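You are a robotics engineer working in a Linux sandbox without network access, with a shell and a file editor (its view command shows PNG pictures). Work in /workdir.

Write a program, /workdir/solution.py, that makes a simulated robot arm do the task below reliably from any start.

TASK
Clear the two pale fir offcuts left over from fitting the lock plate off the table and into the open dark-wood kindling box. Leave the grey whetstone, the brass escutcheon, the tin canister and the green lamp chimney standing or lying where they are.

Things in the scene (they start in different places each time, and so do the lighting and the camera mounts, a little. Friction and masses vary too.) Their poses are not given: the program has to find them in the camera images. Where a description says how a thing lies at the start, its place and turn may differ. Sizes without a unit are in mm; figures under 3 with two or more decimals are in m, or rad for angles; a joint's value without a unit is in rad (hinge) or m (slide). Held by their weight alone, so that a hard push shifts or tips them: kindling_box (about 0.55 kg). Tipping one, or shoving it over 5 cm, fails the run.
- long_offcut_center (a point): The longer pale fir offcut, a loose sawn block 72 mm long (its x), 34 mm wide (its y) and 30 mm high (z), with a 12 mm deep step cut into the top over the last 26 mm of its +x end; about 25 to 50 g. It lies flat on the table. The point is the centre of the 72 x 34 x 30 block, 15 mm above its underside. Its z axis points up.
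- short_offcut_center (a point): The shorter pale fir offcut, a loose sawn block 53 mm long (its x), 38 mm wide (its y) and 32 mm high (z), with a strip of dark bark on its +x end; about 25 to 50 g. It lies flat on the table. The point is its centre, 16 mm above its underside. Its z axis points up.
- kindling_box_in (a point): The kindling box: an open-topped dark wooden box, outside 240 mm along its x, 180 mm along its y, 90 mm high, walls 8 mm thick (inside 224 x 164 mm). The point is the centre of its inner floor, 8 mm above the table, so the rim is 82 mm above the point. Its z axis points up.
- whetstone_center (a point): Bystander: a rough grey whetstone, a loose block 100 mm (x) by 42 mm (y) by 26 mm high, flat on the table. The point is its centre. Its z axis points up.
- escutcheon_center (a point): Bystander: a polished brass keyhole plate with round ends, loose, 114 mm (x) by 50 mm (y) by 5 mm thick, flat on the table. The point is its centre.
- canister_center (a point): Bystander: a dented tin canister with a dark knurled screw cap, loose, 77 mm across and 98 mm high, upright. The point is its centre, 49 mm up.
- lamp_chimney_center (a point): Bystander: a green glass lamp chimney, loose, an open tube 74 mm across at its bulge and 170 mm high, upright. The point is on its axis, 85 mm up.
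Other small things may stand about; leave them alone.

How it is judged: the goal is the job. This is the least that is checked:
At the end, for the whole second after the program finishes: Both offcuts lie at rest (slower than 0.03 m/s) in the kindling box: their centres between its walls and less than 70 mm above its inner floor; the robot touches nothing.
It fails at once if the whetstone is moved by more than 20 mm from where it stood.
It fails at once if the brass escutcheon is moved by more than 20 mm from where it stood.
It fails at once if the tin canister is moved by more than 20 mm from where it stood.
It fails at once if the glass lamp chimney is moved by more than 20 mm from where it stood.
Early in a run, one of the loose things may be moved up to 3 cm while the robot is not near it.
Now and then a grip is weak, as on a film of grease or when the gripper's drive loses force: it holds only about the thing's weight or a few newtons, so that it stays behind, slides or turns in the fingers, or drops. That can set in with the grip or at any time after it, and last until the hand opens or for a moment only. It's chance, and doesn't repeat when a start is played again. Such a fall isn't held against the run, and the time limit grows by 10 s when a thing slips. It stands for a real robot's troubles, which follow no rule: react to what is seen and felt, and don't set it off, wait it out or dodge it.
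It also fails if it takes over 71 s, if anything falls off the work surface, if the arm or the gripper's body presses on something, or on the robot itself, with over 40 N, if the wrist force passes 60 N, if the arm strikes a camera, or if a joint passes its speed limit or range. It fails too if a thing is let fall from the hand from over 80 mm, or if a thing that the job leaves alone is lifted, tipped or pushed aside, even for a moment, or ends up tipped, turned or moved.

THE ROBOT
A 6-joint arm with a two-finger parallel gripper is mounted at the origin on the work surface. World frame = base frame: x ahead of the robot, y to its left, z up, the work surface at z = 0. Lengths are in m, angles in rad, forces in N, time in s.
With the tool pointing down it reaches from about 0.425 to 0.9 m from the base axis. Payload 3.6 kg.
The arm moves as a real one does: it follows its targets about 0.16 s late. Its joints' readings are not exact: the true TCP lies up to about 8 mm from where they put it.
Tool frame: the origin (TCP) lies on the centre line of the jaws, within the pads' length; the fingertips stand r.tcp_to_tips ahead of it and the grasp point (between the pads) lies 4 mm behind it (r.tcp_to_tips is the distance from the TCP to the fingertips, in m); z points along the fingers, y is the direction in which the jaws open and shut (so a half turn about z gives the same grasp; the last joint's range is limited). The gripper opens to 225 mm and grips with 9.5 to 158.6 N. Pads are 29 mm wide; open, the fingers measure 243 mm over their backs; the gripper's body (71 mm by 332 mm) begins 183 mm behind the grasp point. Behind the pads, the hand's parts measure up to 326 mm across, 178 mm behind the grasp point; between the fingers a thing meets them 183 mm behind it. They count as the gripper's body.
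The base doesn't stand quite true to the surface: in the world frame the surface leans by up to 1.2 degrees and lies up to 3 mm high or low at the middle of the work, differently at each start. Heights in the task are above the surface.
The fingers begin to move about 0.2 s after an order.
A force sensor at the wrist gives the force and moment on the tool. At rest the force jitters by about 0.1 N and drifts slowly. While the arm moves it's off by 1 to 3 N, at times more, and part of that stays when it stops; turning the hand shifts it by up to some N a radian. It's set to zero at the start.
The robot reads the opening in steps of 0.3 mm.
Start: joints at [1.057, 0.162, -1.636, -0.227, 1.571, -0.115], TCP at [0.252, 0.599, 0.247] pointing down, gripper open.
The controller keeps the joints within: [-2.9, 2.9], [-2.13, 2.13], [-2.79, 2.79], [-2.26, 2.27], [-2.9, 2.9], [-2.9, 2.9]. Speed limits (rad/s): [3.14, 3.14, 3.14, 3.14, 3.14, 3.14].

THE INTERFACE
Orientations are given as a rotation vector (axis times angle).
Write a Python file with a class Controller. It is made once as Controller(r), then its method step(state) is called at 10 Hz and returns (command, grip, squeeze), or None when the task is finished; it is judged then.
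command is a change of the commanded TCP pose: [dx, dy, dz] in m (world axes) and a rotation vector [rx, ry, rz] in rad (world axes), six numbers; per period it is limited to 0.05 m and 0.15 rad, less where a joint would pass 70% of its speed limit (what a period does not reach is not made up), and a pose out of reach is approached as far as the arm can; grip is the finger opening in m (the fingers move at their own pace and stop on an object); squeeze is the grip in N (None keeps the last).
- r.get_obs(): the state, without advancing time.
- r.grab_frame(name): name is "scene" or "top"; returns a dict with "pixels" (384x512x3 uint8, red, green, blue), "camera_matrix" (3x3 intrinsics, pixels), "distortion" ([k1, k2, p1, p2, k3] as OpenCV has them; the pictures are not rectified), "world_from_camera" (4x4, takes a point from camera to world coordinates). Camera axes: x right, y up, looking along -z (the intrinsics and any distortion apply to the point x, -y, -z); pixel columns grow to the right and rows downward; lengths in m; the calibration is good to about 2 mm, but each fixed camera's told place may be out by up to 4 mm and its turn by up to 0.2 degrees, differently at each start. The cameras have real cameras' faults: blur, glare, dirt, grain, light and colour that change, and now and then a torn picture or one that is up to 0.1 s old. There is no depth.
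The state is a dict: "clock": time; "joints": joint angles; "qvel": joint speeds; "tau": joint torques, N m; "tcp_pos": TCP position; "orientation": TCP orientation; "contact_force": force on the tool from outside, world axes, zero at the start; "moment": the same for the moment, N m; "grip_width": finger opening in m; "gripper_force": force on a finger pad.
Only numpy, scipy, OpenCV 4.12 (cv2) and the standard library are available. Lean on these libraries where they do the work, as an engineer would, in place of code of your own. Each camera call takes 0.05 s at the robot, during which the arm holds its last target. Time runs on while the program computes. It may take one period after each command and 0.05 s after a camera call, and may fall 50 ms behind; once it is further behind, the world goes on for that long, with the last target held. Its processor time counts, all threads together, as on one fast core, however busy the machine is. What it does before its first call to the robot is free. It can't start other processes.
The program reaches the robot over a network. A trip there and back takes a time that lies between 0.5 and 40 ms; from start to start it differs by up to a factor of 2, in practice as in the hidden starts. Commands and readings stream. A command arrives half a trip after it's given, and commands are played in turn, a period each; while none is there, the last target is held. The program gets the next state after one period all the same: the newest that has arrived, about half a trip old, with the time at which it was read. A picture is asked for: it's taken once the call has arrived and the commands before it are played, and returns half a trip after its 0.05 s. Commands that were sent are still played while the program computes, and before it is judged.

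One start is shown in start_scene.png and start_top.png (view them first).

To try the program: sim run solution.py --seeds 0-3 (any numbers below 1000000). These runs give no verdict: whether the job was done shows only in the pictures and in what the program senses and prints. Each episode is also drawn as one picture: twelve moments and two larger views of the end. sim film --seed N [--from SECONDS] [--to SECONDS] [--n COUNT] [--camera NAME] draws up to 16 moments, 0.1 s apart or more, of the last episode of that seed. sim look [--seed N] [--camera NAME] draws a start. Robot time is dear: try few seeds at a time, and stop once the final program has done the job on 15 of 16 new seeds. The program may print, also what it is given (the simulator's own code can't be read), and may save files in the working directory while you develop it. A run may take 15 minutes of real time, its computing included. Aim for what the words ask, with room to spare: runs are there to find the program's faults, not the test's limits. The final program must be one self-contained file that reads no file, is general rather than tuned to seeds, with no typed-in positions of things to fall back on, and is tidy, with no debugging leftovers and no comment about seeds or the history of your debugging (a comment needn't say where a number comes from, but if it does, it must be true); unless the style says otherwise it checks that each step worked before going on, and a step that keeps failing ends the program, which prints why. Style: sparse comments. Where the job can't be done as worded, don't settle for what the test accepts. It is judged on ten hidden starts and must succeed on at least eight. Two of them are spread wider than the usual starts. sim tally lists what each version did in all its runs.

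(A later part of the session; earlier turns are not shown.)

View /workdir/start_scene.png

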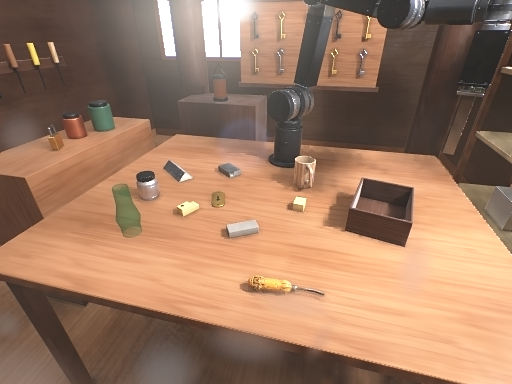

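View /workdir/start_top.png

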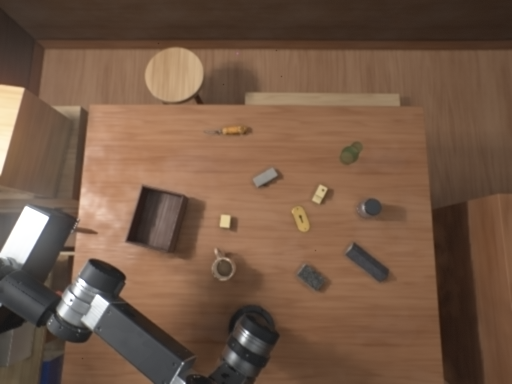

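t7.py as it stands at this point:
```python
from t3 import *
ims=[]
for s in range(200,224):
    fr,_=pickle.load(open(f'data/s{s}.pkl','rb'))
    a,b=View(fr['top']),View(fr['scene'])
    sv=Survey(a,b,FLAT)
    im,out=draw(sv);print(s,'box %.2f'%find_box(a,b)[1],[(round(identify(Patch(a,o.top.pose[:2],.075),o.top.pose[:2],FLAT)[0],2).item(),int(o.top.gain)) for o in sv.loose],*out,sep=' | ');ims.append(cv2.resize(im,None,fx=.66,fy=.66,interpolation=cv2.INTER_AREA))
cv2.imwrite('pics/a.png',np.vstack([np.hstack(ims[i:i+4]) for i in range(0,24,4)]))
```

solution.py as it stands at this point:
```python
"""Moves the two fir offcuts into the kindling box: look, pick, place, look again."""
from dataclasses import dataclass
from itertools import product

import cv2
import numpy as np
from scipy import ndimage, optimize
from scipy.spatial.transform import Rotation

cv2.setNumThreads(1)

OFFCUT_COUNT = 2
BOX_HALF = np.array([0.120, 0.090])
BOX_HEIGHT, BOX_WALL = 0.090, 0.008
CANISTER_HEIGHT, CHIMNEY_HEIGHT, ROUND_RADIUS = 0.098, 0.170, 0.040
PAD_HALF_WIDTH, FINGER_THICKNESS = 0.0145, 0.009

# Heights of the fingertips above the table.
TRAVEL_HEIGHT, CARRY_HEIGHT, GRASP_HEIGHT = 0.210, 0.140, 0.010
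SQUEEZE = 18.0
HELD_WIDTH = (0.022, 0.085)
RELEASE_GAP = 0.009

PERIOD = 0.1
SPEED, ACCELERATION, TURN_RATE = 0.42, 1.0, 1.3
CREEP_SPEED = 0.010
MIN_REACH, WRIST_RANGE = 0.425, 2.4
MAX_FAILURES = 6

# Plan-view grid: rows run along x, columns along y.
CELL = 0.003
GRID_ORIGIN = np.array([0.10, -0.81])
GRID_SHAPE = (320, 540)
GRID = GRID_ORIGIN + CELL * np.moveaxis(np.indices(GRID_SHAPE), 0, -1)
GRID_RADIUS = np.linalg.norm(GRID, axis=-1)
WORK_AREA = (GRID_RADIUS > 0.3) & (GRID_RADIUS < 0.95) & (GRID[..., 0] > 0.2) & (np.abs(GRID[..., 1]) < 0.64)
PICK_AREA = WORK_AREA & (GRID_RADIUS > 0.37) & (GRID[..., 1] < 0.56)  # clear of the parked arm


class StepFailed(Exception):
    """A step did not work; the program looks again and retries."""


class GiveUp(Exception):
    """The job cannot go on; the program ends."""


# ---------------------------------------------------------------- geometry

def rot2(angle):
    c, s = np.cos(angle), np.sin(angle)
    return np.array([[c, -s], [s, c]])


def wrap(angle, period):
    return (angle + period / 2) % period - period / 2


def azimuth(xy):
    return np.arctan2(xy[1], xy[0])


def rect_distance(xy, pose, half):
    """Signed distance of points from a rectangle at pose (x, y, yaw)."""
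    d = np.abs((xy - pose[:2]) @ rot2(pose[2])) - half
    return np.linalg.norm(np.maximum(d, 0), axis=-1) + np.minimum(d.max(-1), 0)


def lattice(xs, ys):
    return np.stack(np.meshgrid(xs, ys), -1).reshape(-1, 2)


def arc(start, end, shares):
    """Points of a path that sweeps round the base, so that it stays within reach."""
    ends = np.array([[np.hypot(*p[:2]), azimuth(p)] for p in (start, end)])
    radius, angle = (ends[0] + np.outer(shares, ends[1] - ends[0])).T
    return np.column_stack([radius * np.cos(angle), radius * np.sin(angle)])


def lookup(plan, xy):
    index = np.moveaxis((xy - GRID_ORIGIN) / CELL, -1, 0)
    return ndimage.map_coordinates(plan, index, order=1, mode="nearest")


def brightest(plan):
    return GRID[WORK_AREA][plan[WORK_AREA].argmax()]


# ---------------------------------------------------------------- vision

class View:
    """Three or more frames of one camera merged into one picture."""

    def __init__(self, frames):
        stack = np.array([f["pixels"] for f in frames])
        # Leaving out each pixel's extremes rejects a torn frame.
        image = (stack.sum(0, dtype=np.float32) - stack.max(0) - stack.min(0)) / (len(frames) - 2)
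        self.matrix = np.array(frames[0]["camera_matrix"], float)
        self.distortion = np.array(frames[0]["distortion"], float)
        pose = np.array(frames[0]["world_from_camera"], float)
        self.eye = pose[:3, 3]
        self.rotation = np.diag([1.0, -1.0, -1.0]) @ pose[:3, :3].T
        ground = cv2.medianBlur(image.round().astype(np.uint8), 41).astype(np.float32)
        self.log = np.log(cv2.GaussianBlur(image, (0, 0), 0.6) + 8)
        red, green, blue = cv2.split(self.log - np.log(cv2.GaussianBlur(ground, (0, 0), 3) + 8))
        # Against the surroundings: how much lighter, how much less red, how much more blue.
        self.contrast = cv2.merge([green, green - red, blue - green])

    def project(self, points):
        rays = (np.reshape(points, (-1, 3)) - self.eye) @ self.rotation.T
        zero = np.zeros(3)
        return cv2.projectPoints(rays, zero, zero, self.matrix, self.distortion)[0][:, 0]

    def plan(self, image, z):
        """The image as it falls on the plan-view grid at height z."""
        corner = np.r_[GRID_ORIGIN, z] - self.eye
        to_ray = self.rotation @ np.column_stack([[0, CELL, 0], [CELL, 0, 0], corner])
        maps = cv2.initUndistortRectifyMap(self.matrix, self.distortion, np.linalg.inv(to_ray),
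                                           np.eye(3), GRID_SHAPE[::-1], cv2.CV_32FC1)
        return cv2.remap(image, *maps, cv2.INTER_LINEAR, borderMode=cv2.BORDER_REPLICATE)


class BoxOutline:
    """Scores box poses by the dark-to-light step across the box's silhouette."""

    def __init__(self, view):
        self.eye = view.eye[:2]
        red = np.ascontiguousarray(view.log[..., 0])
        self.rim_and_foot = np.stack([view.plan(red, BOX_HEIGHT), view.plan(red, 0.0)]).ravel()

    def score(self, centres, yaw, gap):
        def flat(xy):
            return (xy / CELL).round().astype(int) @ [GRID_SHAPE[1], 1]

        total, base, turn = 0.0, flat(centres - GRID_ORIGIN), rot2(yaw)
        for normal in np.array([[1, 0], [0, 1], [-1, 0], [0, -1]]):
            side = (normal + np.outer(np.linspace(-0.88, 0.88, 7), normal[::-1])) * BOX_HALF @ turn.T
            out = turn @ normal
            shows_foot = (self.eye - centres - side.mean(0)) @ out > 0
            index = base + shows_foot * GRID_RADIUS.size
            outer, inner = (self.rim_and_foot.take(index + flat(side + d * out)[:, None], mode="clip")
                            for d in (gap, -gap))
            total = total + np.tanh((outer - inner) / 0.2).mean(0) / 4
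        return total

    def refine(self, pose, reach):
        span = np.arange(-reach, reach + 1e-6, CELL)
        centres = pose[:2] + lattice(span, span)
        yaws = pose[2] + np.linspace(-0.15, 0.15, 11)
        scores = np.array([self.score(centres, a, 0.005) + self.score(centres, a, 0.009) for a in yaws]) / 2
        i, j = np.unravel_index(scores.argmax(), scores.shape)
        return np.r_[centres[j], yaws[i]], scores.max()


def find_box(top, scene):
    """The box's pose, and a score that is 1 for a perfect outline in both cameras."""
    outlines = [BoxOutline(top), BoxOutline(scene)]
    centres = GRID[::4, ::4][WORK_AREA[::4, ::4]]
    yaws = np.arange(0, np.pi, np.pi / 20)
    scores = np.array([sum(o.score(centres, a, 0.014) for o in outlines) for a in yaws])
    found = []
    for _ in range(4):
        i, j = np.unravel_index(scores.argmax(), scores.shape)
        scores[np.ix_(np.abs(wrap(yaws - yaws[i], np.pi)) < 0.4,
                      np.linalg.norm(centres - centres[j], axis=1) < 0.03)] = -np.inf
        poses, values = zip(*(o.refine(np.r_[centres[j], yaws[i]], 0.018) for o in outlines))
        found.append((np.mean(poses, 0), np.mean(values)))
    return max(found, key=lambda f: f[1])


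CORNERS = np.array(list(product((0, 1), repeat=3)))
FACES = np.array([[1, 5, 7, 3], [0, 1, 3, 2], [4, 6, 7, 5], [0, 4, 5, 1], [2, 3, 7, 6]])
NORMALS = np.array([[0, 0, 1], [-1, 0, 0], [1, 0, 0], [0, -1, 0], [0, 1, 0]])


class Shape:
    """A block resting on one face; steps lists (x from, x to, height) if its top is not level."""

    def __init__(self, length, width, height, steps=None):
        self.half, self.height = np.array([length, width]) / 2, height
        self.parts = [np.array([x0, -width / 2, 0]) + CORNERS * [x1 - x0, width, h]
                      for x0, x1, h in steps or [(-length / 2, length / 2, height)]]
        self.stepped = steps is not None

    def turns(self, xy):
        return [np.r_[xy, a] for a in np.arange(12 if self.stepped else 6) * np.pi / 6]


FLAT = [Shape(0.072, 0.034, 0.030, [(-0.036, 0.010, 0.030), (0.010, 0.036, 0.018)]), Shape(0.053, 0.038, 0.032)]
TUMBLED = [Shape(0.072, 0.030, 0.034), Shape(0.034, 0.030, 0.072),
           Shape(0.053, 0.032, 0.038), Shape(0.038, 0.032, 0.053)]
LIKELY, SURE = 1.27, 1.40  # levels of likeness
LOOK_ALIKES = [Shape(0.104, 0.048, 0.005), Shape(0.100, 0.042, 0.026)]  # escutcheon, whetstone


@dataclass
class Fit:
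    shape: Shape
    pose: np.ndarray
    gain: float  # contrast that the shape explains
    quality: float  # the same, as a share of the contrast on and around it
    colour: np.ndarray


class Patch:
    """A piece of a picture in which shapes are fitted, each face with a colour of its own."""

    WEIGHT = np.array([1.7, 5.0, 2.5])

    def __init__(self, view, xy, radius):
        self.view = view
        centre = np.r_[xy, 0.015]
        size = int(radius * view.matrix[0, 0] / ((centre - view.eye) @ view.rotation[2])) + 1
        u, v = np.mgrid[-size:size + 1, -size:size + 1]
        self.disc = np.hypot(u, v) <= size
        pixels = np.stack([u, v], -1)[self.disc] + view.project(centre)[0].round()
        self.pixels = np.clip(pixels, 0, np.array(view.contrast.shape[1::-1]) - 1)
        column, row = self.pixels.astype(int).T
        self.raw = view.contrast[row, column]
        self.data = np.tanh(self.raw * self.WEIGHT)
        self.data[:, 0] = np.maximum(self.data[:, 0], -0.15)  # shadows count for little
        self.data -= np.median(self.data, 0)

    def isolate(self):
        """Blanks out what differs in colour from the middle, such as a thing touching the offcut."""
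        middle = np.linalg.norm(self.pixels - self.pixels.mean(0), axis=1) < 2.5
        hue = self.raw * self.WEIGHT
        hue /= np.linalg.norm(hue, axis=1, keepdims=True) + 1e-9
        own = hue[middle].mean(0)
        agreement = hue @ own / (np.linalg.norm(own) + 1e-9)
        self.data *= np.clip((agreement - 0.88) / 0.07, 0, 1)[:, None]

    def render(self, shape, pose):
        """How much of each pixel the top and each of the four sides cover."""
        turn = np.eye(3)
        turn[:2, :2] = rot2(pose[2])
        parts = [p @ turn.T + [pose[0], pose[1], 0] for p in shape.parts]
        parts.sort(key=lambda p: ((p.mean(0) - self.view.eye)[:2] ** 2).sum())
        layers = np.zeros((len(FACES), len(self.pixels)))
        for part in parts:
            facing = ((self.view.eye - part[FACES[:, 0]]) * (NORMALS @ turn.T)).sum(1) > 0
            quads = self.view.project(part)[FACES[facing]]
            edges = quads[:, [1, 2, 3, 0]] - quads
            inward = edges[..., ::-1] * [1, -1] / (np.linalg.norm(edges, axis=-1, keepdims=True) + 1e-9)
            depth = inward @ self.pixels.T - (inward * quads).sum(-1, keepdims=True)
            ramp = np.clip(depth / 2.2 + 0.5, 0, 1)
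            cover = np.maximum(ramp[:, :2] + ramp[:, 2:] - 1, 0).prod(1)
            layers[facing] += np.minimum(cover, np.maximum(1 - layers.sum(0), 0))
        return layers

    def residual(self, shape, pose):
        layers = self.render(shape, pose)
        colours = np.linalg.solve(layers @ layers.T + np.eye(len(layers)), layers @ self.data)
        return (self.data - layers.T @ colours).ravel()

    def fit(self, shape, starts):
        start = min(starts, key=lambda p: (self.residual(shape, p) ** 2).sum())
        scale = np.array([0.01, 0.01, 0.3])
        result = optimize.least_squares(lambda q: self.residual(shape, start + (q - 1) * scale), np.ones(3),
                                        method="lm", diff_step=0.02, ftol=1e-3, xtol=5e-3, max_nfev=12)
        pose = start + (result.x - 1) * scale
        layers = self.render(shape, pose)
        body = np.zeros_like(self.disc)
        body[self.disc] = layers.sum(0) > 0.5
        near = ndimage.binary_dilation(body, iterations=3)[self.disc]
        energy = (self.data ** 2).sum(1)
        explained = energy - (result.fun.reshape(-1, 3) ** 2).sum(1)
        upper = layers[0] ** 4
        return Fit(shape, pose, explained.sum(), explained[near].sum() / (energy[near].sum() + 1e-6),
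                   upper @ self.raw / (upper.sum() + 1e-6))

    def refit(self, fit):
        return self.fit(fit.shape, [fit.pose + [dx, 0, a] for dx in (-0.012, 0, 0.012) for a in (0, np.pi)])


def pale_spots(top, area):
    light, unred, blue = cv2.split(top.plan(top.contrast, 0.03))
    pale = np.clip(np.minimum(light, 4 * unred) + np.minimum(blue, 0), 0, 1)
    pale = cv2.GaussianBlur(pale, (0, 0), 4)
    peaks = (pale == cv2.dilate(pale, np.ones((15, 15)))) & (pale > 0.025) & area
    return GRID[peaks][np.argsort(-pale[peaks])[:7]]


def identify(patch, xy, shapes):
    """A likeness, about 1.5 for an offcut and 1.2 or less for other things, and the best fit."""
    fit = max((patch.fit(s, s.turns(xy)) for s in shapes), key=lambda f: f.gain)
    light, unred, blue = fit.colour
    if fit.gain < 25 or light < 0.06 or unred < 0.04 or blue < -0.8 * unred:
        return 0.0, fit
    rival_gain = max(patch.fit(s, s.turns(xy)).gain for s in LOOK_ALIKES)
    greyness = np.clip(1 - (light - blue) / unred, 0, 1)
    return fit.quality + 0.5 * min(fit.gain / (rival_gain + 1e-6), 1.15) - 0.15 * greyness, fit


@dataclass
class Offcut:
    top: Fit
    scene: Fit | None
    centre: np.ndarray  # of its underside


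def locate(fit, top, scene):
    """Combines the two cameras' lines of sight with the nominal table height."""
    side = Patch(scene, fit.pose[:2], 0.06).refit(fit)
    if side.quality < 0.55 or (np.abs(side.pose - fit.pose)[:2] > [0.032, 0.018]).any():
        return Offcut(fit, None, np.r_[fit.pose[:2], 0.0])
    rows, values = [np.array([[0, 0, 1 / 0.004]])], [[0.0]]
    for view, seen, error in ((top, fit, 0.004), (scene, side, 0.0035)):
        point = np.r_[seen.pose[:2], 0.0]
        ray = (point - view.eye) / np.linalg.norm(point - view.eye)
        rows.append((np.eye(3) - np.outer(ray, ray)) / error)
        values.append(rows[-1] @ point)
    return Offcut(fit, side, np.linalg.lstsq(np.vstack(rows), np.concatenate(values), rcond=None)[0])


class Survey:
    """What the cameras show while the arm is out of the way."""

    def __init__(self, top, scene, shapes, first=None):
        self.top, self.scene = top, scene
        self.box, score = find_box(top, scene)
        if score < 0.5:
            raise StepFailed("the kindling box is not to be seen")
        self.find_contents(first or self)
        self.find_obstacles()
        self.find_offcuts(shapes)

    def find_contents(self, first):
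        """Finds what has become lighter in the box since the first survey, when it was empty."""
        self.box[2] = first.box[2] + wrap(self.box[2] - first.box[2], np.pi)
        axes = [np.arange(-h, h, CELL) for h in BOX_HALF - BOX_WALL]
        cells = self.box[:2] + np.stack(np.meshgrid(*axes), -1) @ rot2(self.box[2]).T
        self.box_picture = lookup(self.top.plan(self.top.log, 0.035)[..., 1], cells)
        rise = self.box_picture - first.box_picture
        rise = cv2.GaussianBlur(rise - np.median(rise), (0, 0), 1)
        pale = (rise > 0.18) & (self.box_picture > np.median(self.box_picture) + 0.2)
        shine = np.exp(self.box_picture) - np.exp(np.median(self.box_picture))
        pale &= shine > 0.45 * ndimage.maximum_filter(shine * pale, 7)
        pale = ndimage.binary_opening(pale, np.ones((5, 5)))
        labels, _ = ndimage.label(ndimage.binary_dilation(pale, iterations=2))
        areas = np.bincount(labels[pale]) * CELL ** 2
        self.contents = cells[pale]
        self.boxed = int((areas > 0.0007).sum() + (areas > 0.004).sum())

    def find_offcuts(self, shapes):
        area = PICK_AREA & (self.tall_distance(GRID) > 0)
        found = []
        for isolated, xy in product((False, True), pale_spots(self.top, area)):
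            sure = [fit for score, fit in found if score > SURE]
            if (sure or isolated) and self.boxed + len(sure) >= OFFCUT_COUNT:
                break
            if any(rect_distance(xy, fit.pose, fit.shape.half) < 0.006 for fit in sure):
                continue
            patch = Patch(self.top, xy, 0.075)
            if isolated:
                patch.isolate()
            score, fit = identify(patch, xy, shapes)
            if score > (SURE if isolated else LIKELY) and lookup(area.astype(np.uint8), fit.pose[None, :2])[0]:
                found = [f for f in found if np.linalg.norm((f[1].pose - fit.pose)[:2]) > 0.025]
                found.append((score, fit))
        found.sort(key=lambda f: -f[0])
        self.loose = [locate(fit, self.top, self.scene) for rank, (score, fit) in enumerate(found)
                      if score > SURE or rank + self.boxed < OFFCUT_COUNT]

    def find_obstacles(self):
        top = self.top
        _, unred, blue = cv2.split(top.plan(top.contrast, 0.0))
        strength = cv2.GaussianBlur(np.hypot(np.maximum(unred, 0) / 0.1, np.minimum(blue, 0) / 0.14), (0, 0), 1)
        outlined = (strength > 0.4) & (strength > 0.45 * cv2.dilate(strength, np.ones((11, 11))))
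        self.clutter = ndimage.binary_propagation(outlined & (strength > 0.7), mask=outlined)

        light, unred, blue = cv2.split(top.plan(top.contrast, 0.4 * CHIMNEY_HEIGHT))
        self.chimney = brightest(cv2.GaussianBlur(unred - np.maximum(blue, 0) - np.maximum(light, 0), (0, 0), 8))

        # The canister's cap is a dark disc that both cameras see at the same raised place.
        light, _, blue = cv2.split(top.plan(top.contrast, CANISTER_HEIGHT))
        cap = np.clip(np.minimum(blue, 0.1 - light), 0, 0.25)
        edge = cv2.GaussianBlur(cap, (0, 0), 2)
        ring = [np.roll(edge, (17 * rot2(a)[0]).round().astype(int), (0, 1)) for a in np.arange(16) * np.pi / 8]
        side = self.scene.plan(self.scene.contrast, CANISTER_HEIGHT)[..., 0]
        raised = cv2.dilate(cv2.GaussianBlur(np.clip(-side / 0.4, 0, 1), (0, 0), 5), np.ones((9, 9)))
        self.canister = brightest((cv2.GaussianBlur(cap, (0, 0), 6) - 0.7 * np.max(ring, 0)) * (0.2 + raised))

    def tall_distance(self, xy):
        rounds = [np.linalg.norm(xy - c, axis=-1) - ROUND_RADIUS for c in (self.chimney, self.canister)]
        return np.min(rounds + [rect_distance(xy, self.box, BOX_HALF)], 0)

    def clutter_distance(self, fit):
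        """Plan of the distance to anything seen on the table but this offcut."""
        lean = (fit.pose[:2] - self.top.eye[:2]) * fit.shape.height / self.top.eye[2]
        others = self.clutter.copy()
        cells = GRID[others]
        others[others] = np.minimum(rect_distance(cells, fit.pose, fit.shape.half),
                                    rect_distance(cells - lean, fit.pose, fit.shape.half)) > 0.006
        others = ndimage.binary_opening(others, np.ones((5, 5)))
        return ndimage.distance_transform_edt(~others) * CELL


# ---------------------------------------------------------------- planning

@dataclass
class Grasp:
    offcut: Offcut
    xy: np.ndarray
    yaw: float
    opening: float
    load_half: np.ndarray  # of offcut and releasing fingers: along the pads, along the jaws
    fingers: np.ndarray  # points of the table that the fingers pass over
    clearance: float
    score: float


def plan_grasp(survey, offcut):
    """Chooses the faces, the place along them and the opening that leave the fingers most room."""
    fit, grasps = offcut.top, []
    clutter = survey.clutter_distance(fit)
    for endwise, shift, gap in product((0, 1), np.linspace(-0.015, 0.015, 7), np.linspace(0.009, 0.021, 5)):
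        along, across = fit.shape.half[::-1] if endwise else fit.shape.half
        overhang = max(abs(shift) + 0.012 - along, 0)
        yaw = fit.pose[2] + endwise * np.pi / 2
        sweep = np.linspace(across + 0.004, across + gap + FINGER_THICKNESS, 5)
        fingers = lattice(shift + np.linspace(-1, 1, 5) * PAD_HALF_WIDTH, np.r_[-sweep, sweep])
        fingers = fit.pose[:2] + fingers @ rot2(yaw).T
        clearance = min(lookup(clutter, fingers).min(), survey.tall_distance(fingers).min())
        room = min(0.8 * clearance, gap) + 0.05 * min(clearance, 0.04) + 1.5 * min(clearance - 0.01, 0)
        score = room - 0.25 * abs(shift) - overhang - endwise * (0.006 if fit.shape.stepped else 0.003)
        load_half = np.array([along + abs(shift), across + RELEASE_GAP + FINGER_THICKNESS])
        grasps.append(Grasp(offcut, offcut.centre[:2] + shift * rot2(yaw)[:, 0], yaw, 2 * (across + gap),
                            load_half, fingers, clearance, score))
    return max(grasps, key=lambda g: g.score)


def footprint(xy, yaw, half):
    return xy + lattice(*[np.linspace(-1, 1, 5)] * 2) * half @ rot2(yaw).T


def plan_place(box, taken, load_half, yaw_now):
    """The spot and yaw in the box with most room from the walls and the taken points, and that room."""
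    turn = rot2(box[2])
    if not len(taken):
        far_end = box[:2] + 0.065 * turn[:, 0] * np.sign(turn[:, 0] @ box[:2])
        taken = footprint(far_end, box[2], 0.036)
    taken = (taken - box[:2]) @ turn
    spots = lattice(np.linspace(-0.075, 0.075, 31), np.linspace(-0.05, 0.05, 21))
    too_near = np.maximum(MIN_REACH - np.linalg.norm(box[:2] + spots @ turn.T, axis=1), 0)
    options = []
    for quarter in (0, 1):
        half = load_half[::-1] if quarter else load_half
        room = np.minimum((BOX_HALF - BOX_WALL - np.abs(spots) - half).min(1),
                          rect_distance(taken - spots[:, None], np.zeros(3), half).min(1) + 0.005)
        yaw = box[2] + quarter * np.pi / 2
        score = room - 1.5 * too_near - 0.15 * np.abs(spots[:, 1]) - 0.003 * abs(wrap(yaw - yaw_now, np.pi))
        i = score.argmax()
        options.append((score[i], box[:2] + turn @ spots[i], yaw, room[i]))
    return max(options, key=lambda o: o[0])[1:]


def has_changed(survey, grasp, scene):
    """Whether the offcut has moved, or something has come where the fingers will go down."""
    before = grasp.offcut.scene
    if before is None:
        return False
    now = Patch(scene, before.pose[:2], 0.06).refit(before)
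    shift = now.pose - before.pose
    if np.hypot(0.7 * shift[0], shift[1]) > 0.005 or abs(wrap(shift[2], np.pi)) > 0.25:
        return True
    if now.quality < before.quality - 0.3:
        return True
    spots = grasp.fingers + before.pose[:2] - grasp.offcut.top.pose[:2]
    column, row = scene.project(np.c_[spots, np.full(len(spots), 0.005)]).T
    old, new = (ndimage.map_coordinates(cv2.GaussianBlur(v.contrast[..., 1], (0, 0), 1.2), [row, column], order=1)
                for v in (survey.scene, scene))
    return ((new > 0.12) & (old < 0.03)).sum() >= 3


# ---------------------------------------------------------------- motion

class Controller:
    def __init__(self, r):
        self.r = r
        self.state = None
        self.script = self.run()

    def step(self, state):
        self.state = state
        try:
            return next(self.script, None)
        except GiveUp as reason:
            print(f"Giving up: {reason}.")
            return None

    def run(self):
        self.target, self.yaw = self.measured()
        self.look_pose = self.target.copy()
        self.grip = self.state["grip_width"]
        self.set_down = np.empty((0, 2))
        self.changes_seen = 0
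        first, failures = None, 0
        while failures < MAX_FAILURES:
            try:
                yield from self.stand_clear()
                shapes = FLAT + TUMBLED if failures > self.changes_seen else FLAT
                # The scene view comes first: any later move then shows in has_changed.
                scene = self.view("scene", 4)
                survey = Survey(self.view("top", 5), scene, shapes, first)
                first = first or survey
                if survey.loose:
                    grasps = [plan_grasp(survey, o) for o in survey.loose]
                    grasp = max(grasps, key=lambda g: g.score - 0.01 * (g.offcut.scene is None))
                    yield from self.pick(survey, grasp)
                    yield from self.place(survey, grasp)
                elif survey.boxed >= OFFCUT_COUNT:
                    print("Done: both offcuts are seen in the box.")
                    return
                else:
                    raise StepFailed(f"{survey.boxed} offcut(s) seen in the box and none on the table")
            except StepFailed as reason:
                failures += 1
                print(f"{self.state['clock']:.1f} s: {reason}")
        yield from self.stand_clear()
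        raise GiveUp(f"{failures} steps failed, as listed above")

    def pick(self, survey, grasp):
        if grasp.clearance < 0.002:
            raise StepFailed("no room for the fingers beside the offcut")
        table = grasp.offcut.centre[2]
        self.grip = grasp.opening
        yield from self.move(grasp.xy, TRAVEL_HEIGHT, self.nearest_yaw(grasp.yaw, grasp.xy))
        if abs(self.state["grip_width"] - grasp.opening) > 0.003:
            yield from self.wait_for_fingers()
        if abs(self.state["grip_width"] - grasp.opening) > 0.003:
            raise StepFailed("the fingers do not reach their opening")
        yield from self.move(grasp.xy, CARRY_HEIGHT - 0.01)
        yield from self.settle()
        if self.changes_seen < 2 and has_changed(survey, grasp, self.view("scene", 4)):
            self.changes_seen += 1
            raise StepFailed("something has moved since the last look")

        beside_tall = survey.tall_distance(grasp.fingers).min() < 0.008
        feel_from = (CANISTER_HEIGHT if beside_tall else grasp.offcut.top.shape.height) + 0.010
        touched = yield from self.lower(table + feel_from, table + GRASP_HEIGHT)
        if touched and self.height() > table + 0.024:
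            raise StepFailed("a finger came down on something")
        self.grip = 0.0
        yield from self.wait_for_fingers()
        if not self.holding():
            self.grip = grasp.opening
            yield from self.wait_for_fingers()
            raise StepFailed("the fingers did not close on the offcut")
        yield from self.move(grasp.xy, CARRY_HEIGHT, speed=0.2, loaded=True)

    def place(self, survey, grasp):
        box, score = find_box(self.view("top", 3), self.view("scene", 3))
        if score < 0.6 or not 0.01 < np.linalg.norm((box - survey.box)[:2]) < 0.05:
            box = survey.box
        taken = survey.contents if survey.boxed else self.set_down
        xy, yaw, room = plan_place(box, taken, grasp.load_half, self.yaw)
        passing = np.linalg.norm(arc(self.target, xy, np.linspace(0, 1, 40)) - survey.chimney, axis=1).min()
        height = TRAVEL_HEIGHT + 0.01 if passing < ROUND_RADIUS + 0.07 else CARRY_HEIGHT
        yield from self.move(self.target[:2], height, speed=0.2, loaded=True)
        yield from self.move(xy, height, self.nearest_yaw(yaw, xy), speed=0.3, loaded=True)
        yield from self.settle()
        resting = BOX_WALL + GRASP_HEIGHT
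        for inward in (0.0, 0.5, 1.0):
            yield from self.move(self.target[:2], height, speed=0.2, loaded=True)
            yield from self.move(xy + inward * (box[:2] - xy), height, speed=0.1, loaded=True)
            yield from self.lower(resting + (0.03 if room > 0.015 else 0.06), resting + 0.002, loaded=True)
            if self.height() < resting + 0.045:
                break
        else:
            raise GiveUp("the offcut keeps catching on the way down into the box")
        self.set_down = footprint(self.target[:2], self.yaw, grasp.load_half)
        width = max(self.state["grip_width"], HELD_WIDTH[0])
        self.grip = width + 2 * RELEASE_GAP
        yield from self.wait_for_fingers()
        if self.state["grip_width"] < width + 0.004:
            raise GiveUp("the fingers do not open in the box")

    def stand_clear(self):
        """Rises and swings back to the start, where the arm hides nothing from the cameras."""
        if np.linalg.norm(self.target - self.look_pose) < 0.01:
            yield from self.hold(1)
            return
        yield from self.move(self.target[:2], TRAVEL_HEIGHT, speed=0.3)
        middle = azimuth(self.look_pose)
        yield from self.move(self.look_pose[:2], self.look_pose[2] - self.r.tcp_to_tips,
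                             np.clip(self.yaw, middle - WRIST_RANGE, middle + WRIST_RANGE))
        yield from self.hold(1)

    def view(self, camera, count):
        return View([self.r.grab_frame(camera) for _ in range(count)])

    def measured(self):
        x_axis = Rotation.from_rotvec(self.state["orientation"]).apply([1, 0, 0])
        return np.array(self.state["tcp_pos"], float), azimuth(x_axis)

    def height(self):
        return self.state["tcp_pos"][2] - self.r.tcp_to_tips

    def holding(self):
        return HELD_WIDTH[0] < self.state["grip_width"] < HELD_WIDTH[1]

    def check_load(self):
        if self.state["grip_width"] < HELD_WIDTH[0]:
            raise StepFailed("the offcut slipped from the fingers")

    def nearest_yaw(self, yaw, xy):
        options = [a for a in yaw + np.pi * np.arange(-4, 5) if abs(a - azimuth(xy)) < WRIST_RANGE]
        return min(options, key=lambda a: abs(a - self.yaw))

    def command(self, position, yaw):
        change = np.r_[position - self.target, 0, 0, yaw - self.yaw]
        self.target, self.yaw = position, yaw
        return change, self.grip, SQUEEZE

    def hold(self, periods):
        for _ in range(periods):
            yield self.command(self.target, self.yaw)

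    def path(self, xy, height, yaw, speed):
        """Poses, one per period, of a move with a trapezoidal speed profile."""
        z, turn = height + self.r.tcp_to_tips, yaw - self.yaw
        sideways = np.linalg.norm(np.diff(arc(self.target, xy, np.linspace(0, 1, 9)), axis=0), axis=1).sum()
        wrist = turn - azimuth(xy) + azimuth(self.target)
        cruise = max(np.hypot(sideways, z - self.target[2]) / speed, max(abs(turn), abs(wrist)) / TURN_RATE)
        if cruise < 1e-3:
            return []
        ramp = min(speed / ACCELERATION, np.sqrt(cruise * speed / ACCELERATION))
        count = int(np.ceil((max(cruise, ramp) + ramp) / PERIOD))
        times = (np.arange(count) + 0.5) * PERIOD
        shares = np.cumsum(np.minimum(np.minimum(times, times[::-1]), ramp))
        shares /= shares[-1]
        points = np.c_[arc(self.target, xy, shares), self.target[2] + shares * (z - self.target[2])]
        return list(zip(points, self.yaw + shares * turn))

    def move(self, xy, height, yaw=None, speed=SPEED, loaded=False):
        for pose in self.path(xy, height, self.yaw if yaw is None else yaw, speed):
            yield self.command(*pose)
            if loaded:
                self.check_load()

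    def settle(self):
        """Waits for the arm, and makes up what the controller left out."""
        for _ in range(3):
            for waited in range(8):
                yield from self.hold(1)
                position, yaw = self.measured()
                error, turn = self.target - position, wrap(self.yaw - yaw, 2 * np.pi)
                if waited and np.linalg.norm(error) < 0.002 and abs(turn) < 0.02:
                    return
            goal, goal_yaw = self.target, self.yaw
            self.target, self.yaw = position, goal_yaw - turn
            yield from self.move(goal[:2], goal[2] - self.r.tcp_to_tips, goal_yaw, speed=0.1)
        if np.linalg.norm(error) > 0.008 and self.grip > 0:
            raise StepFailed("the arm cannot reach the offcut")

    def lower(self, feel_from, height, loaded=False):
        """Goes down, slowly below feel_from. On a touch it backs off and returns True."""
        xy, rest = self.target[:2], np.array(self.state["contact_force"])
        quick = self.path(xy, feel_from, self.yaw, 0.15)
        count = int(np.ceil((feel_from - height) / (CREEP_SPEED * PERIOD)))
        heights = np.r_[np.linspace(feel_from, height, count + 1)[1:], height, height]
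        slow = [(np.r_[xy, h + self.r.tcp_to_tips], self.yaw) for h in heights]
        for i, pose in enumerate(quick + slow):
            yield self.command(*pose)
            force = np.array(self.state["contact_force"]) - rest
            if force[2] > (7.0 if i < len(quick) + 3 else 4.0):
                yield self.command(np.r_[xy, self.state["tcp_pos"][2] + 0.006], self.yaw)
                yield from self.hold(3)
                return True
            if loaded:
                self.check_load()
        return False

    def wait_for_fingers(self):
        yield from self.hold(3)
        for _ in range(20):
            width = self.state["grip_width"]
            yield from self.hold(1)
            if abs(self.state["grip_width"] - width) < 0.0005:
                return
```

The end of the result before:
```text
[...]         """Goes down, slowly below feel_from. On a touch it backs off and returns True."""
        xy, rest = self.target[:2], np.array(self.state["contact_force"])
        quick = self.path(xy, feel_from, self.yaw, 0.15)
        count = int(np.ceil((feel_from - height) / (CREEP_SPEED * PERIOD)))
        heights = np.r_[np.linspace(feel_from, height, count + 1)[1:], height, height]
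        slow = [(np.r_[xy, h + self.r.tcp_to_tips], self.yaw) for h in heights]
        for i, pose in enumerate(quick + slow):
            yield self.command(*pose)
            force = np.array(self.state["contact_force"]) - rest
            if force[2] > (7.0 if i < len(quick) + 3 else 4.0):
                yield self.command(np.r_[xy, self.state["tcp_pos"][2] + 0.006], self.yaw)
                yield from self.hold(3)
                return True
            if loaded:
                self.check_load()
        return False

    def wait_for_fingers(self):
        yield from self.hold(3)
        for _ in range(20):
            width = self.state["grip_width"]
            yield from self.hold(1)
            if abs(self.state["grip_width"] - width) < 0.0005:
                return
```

```bash
cd /workdir; python3 - <<'E'
s=open('solution.py').read()
def rep(a,b):
    global s
    assert s.count(a)==1,a
    s=s.replace(a,b)
a=s.index('        others = self.clutter.copy()');b=s.index('        return ndimage.distance_transform_edt')
s=s[:a]+'''        cells, apart = GRID[self.clutter], np.zeros(GRID_SHAPE)
        apart[self.clutter] = np.minimum(rect_distance(cells, fit.pose, fit.shape.half),
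                                         rect_distance(cells - lean, fit.pose, fit.shape.half))
        # Slivers right beside the offcut are its own blurred edge and shadow.
        others = ndimage.binary_opening(apart > 0.006, np.ones((5, 5))) | (apart > 0.025)
'''+s[b:]
rep('''                else:
                    raise StepFailed(f"{survey.boxed} offcut(s) seen in the box and none on the table")
''','''                else:
                    outcome = GiveUp if self.state["clock"] > LAST_SEARCH_TIME else StepFailed
                    raise outcome(f"{survey.boxed} offcut(s) seen in the box and none on the table")
''')
rep('MAX_FAILURES = 6\n','MAX_FAILURES = 6\nLAST_SEARCH_TIME = 60.0\n')
rep('''        if not self.holding():
''','''        if not HELD_WIDTH[0] < self.state["grip_width"] < HELD_WIDTH[1]:
''')
rep('''    def holding(self):
        return HELD_WIDTH[0] < self.state["grip_width"] < HELD_WIDTH[1]

''','')
open('solution.py','w').write(s)
E
python3 t7.py | grep -o 'open [0-9.]* clr [0-9.]*' | sort -k4 | head -5;  python3 t3.py | grep -o 'open [0-9.]* clr [0-9.]*' | sort -k4 | head -5
cat > ends.py <<'E'
import cv2,numpy as np,sys,re,subprocess
ims=[]
for s,fn in re.findall(r'seed (\d+) drawn, picture: (\S+)',open(sys.argv[1]).read()):
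    p=subprocess.run(['sim','look','--seed',s,'--camera','top'],capture_output=True,text=True).stdout.split()[-1]
    a=cv2.resize(cv2.imread(p),(600,450));f=cv2.imread(fn)[-450:]
    im=np.hstack([a[110:370,90:520],f[110:370,90:520],f[110:370,640:1200]])
    cv2.putText(im,s,(5,20),0,.7,(255,255,255),2);ims.append(im)
cv2.imwrite('pics/a.png',np.vstack(ims))
E
sim run solution.py --seeds 1000-1003 | tee f1.txt; python3 ends.py f1.txt
```

View /workdir/pics/a.png

```text
open 0.064 clr 0.017
open 0.080 clr 0.027
open 0.080 clr 0.030
open 0.076 clr 0.031
open 0.095 clr 0.032
open 0.083 clr 0.018
open 0.070 clr 0.023
open 0.095 clr 0.028
open 0.095 clr 0.029
open 0.076 clr 0.030
seed 1000: ran (40.43 s, 1.1 s of it while the program computed)
  peaks (forces smoothed over 0.04 s; joint_speed as a share of its limit): {'wrist_N': 4.13, 'joint_speed': 0.4}
  printed:
    Done: both offcuts are seen in the box.
seed 1001: ran (71.02 s, 1.85 s of it while the program computed)
  peaks (forces smoothed over 0.04 s; joint_speed as a share of its limit): {'wrist_N': 9.95, 'joint_speed': 0.33}
  printed:
    30.6 s: the offcut slipped from the fingers
    44.9 s: the offcut slipped from the fingers
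    Done: both offcuts are seen in the box.
seed 1002: ran (43.18 s, 1.14 s of it while the program computed)
  peaks (forces smoothed over 0.04 s; joint_speed as a share of its limit): {'wrist_N': 4.71, 'joint_speed': 0.34}
  printed:
    Done: both offcuts are seen in the box.
seed 1003: ran (42.08 s, 1.02 s of it while the program computed)
  peaks (forces smoothed over 0.04 s; joint_speed as a share of its limit): {'wrist_N': 22.64, 'joint_speed': 0.41}
  printed:
    Done: both offcuts are seen in the box.
seed 1000 drawn, picture: /workdir/pics/film_68_1000.png
seed 1001 drawn, picture: /workdir/pics/film_68_1001.png
seed 1002 drawn, picture: /workdir/pics/film_68_1002.png
seed 1003 drawn, picture: /workdir/pics/film_68_1003.png
4 run
```

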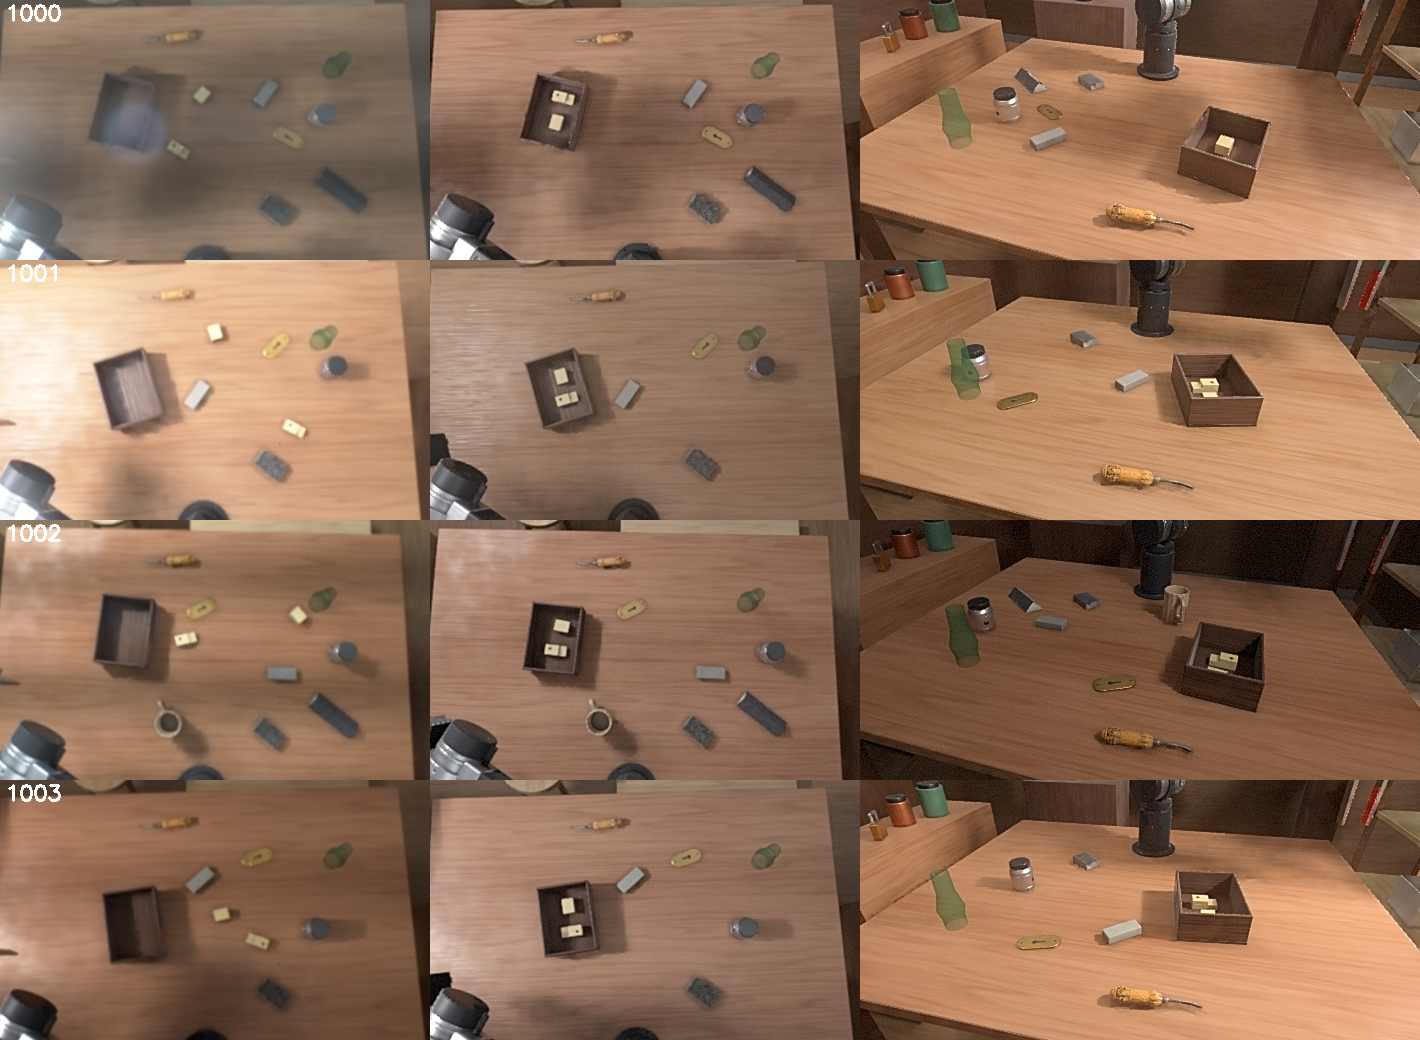

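```bash
cd /workdir; sim film --seed 1001 --from 29.6 --to 30.7 --n 6 --camera scene | tee o1.txt; sim film --seed 1001 --from 43.9 --to 45.0 --n 6 --camera scene | tee o2.txt; python3 -c "
import cv2,numpy as np
a=[cv2.imread(open(f).read().split()[-1]) for f in ('o1.txt','o2.txt')];print(a[0].shape)
cv2.imwrite('pics/a.png',cv2.resize(np.vstack(a),None,fx=1.4,fy=1.4,interpolation=cv2.INTER_CUBIC))"
```

View /workdir/pics/a.png

```text
picture: /workdir/pics/part_0_1001.png
picture: /workdir/pics/part_1_1001.png
(600, 1200, 3)
```

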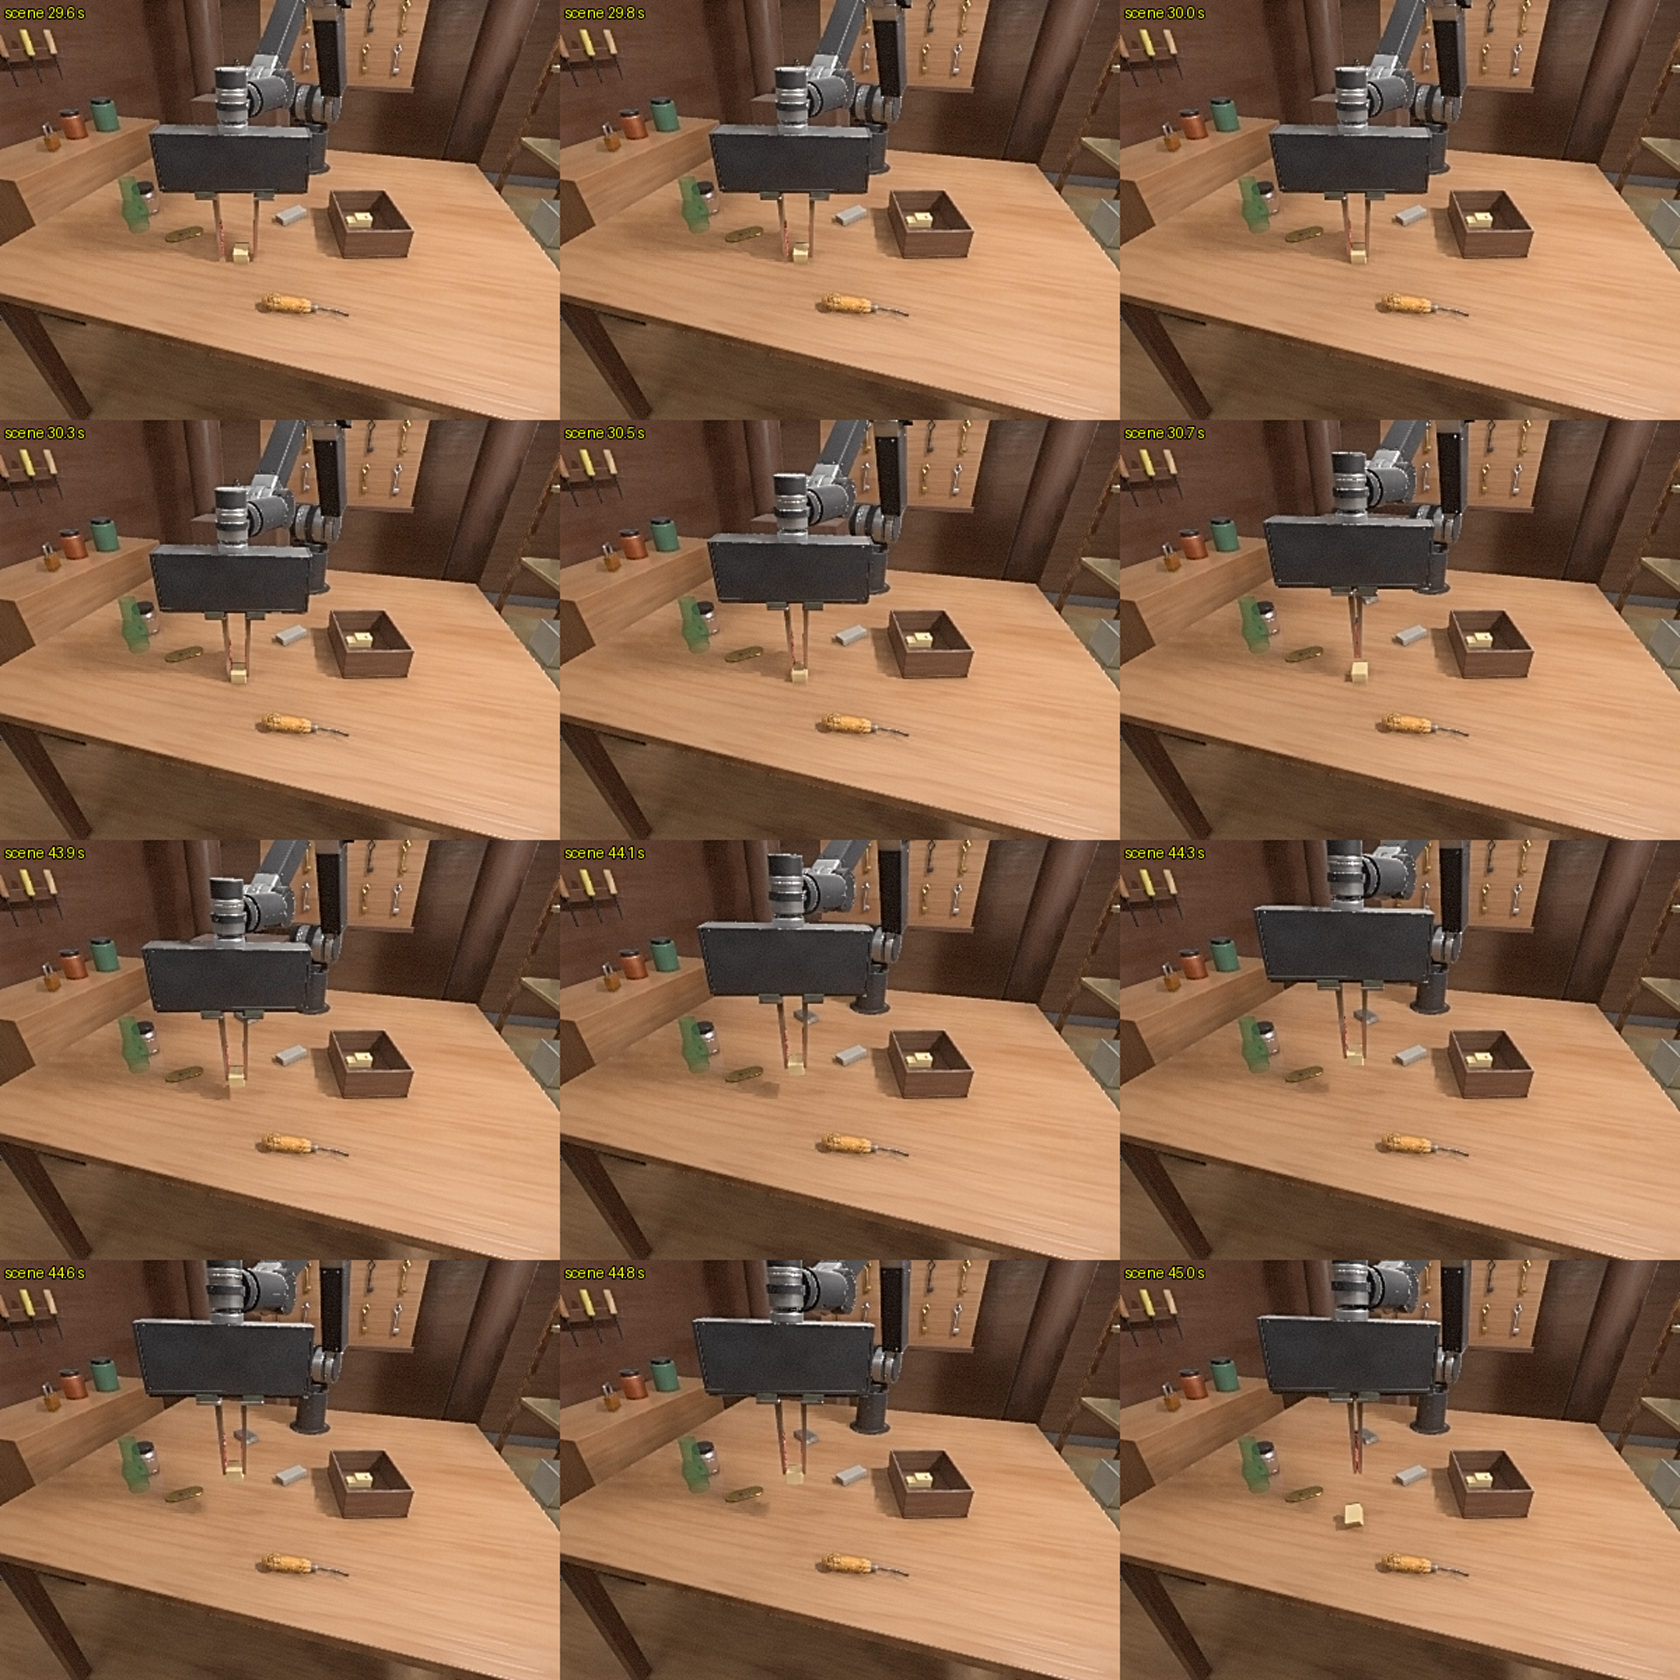

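```bash
cd /workdir; sim run solution.py --seeds 1004-1009 | tee f2.txt | grep -v drawn; python3 ends.py f2.txt
```

View /workdir/pics/a.png

```text
seed 1004: ran (41.93 s, 1.05 s of it while the program computed)
  peaks (forces smoothed over 0.04 s; joint_speed as a share of its limit): {'wrist_N': 6.09, 'joint_speed': 0.42}
  printed:
    Done: both offcuts are seen in the box.
seed 1005: stopped at 23.19 s: the force at the wrist passed 60 N (23.19 s, 0.5 s of it while the program computed)
  peaks (forces smoothed over 0.04 s; joint_speed as a share of its limit): {'wrist_N': 63.47, 'joint_speed': 0.2}
  printed:
    4.9 s: something has moved since the last look
seed 1006: ran (43.69 s, 1.21 s of it while the program computed)
  peaks (forces smoothed over 0.04 s; joint_speed as a share of its limit): {'wrist_N': 10.67, 'joint_speed': 0.39}
  printed:
    Done: both offcuts are seen in the box.
seed 1007: ran (12.75 s, 0.62 s of it while the program computed)
  peaks (forces smoothed over 0.04 s; joint_speed as a share of its limit): {'wrist_N': 3.88, 'joint_speed': 0.24}
  printed:
    0.1 s: the kindling box is not to be seen
    0.8 s: the kindling box is not to be seen
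    1.5 s: the kindling box is not to be seen
    2.3 s: the kindling box is not to be seen
    3.0 s: the kindling box is not to be seen
    8.1 s: something has moved since the last look
    Giving up: 6 steps failed, as listed above.
seed 1008: ran (41.05 s, 0.81 s of it while the program computed)
  peaks (forces smoothed over 0.04 s; joint_speed as a share of its limit): {'wrist_N': 11.72, 'joint_speed': 0.39}
  printed:
    Done: both offcuts are seen in the box.
seed 1009: ran (41.73 s, 0.89 s of it while the program computed)
  peaks (forces smoothed over 0.04 s; joint_speed as a share of its limit): {'wrist_N': 12.32, 'joint_speed': 0.4}
  printed:
    Done: both offcuts are seen in the box.
6 run
```

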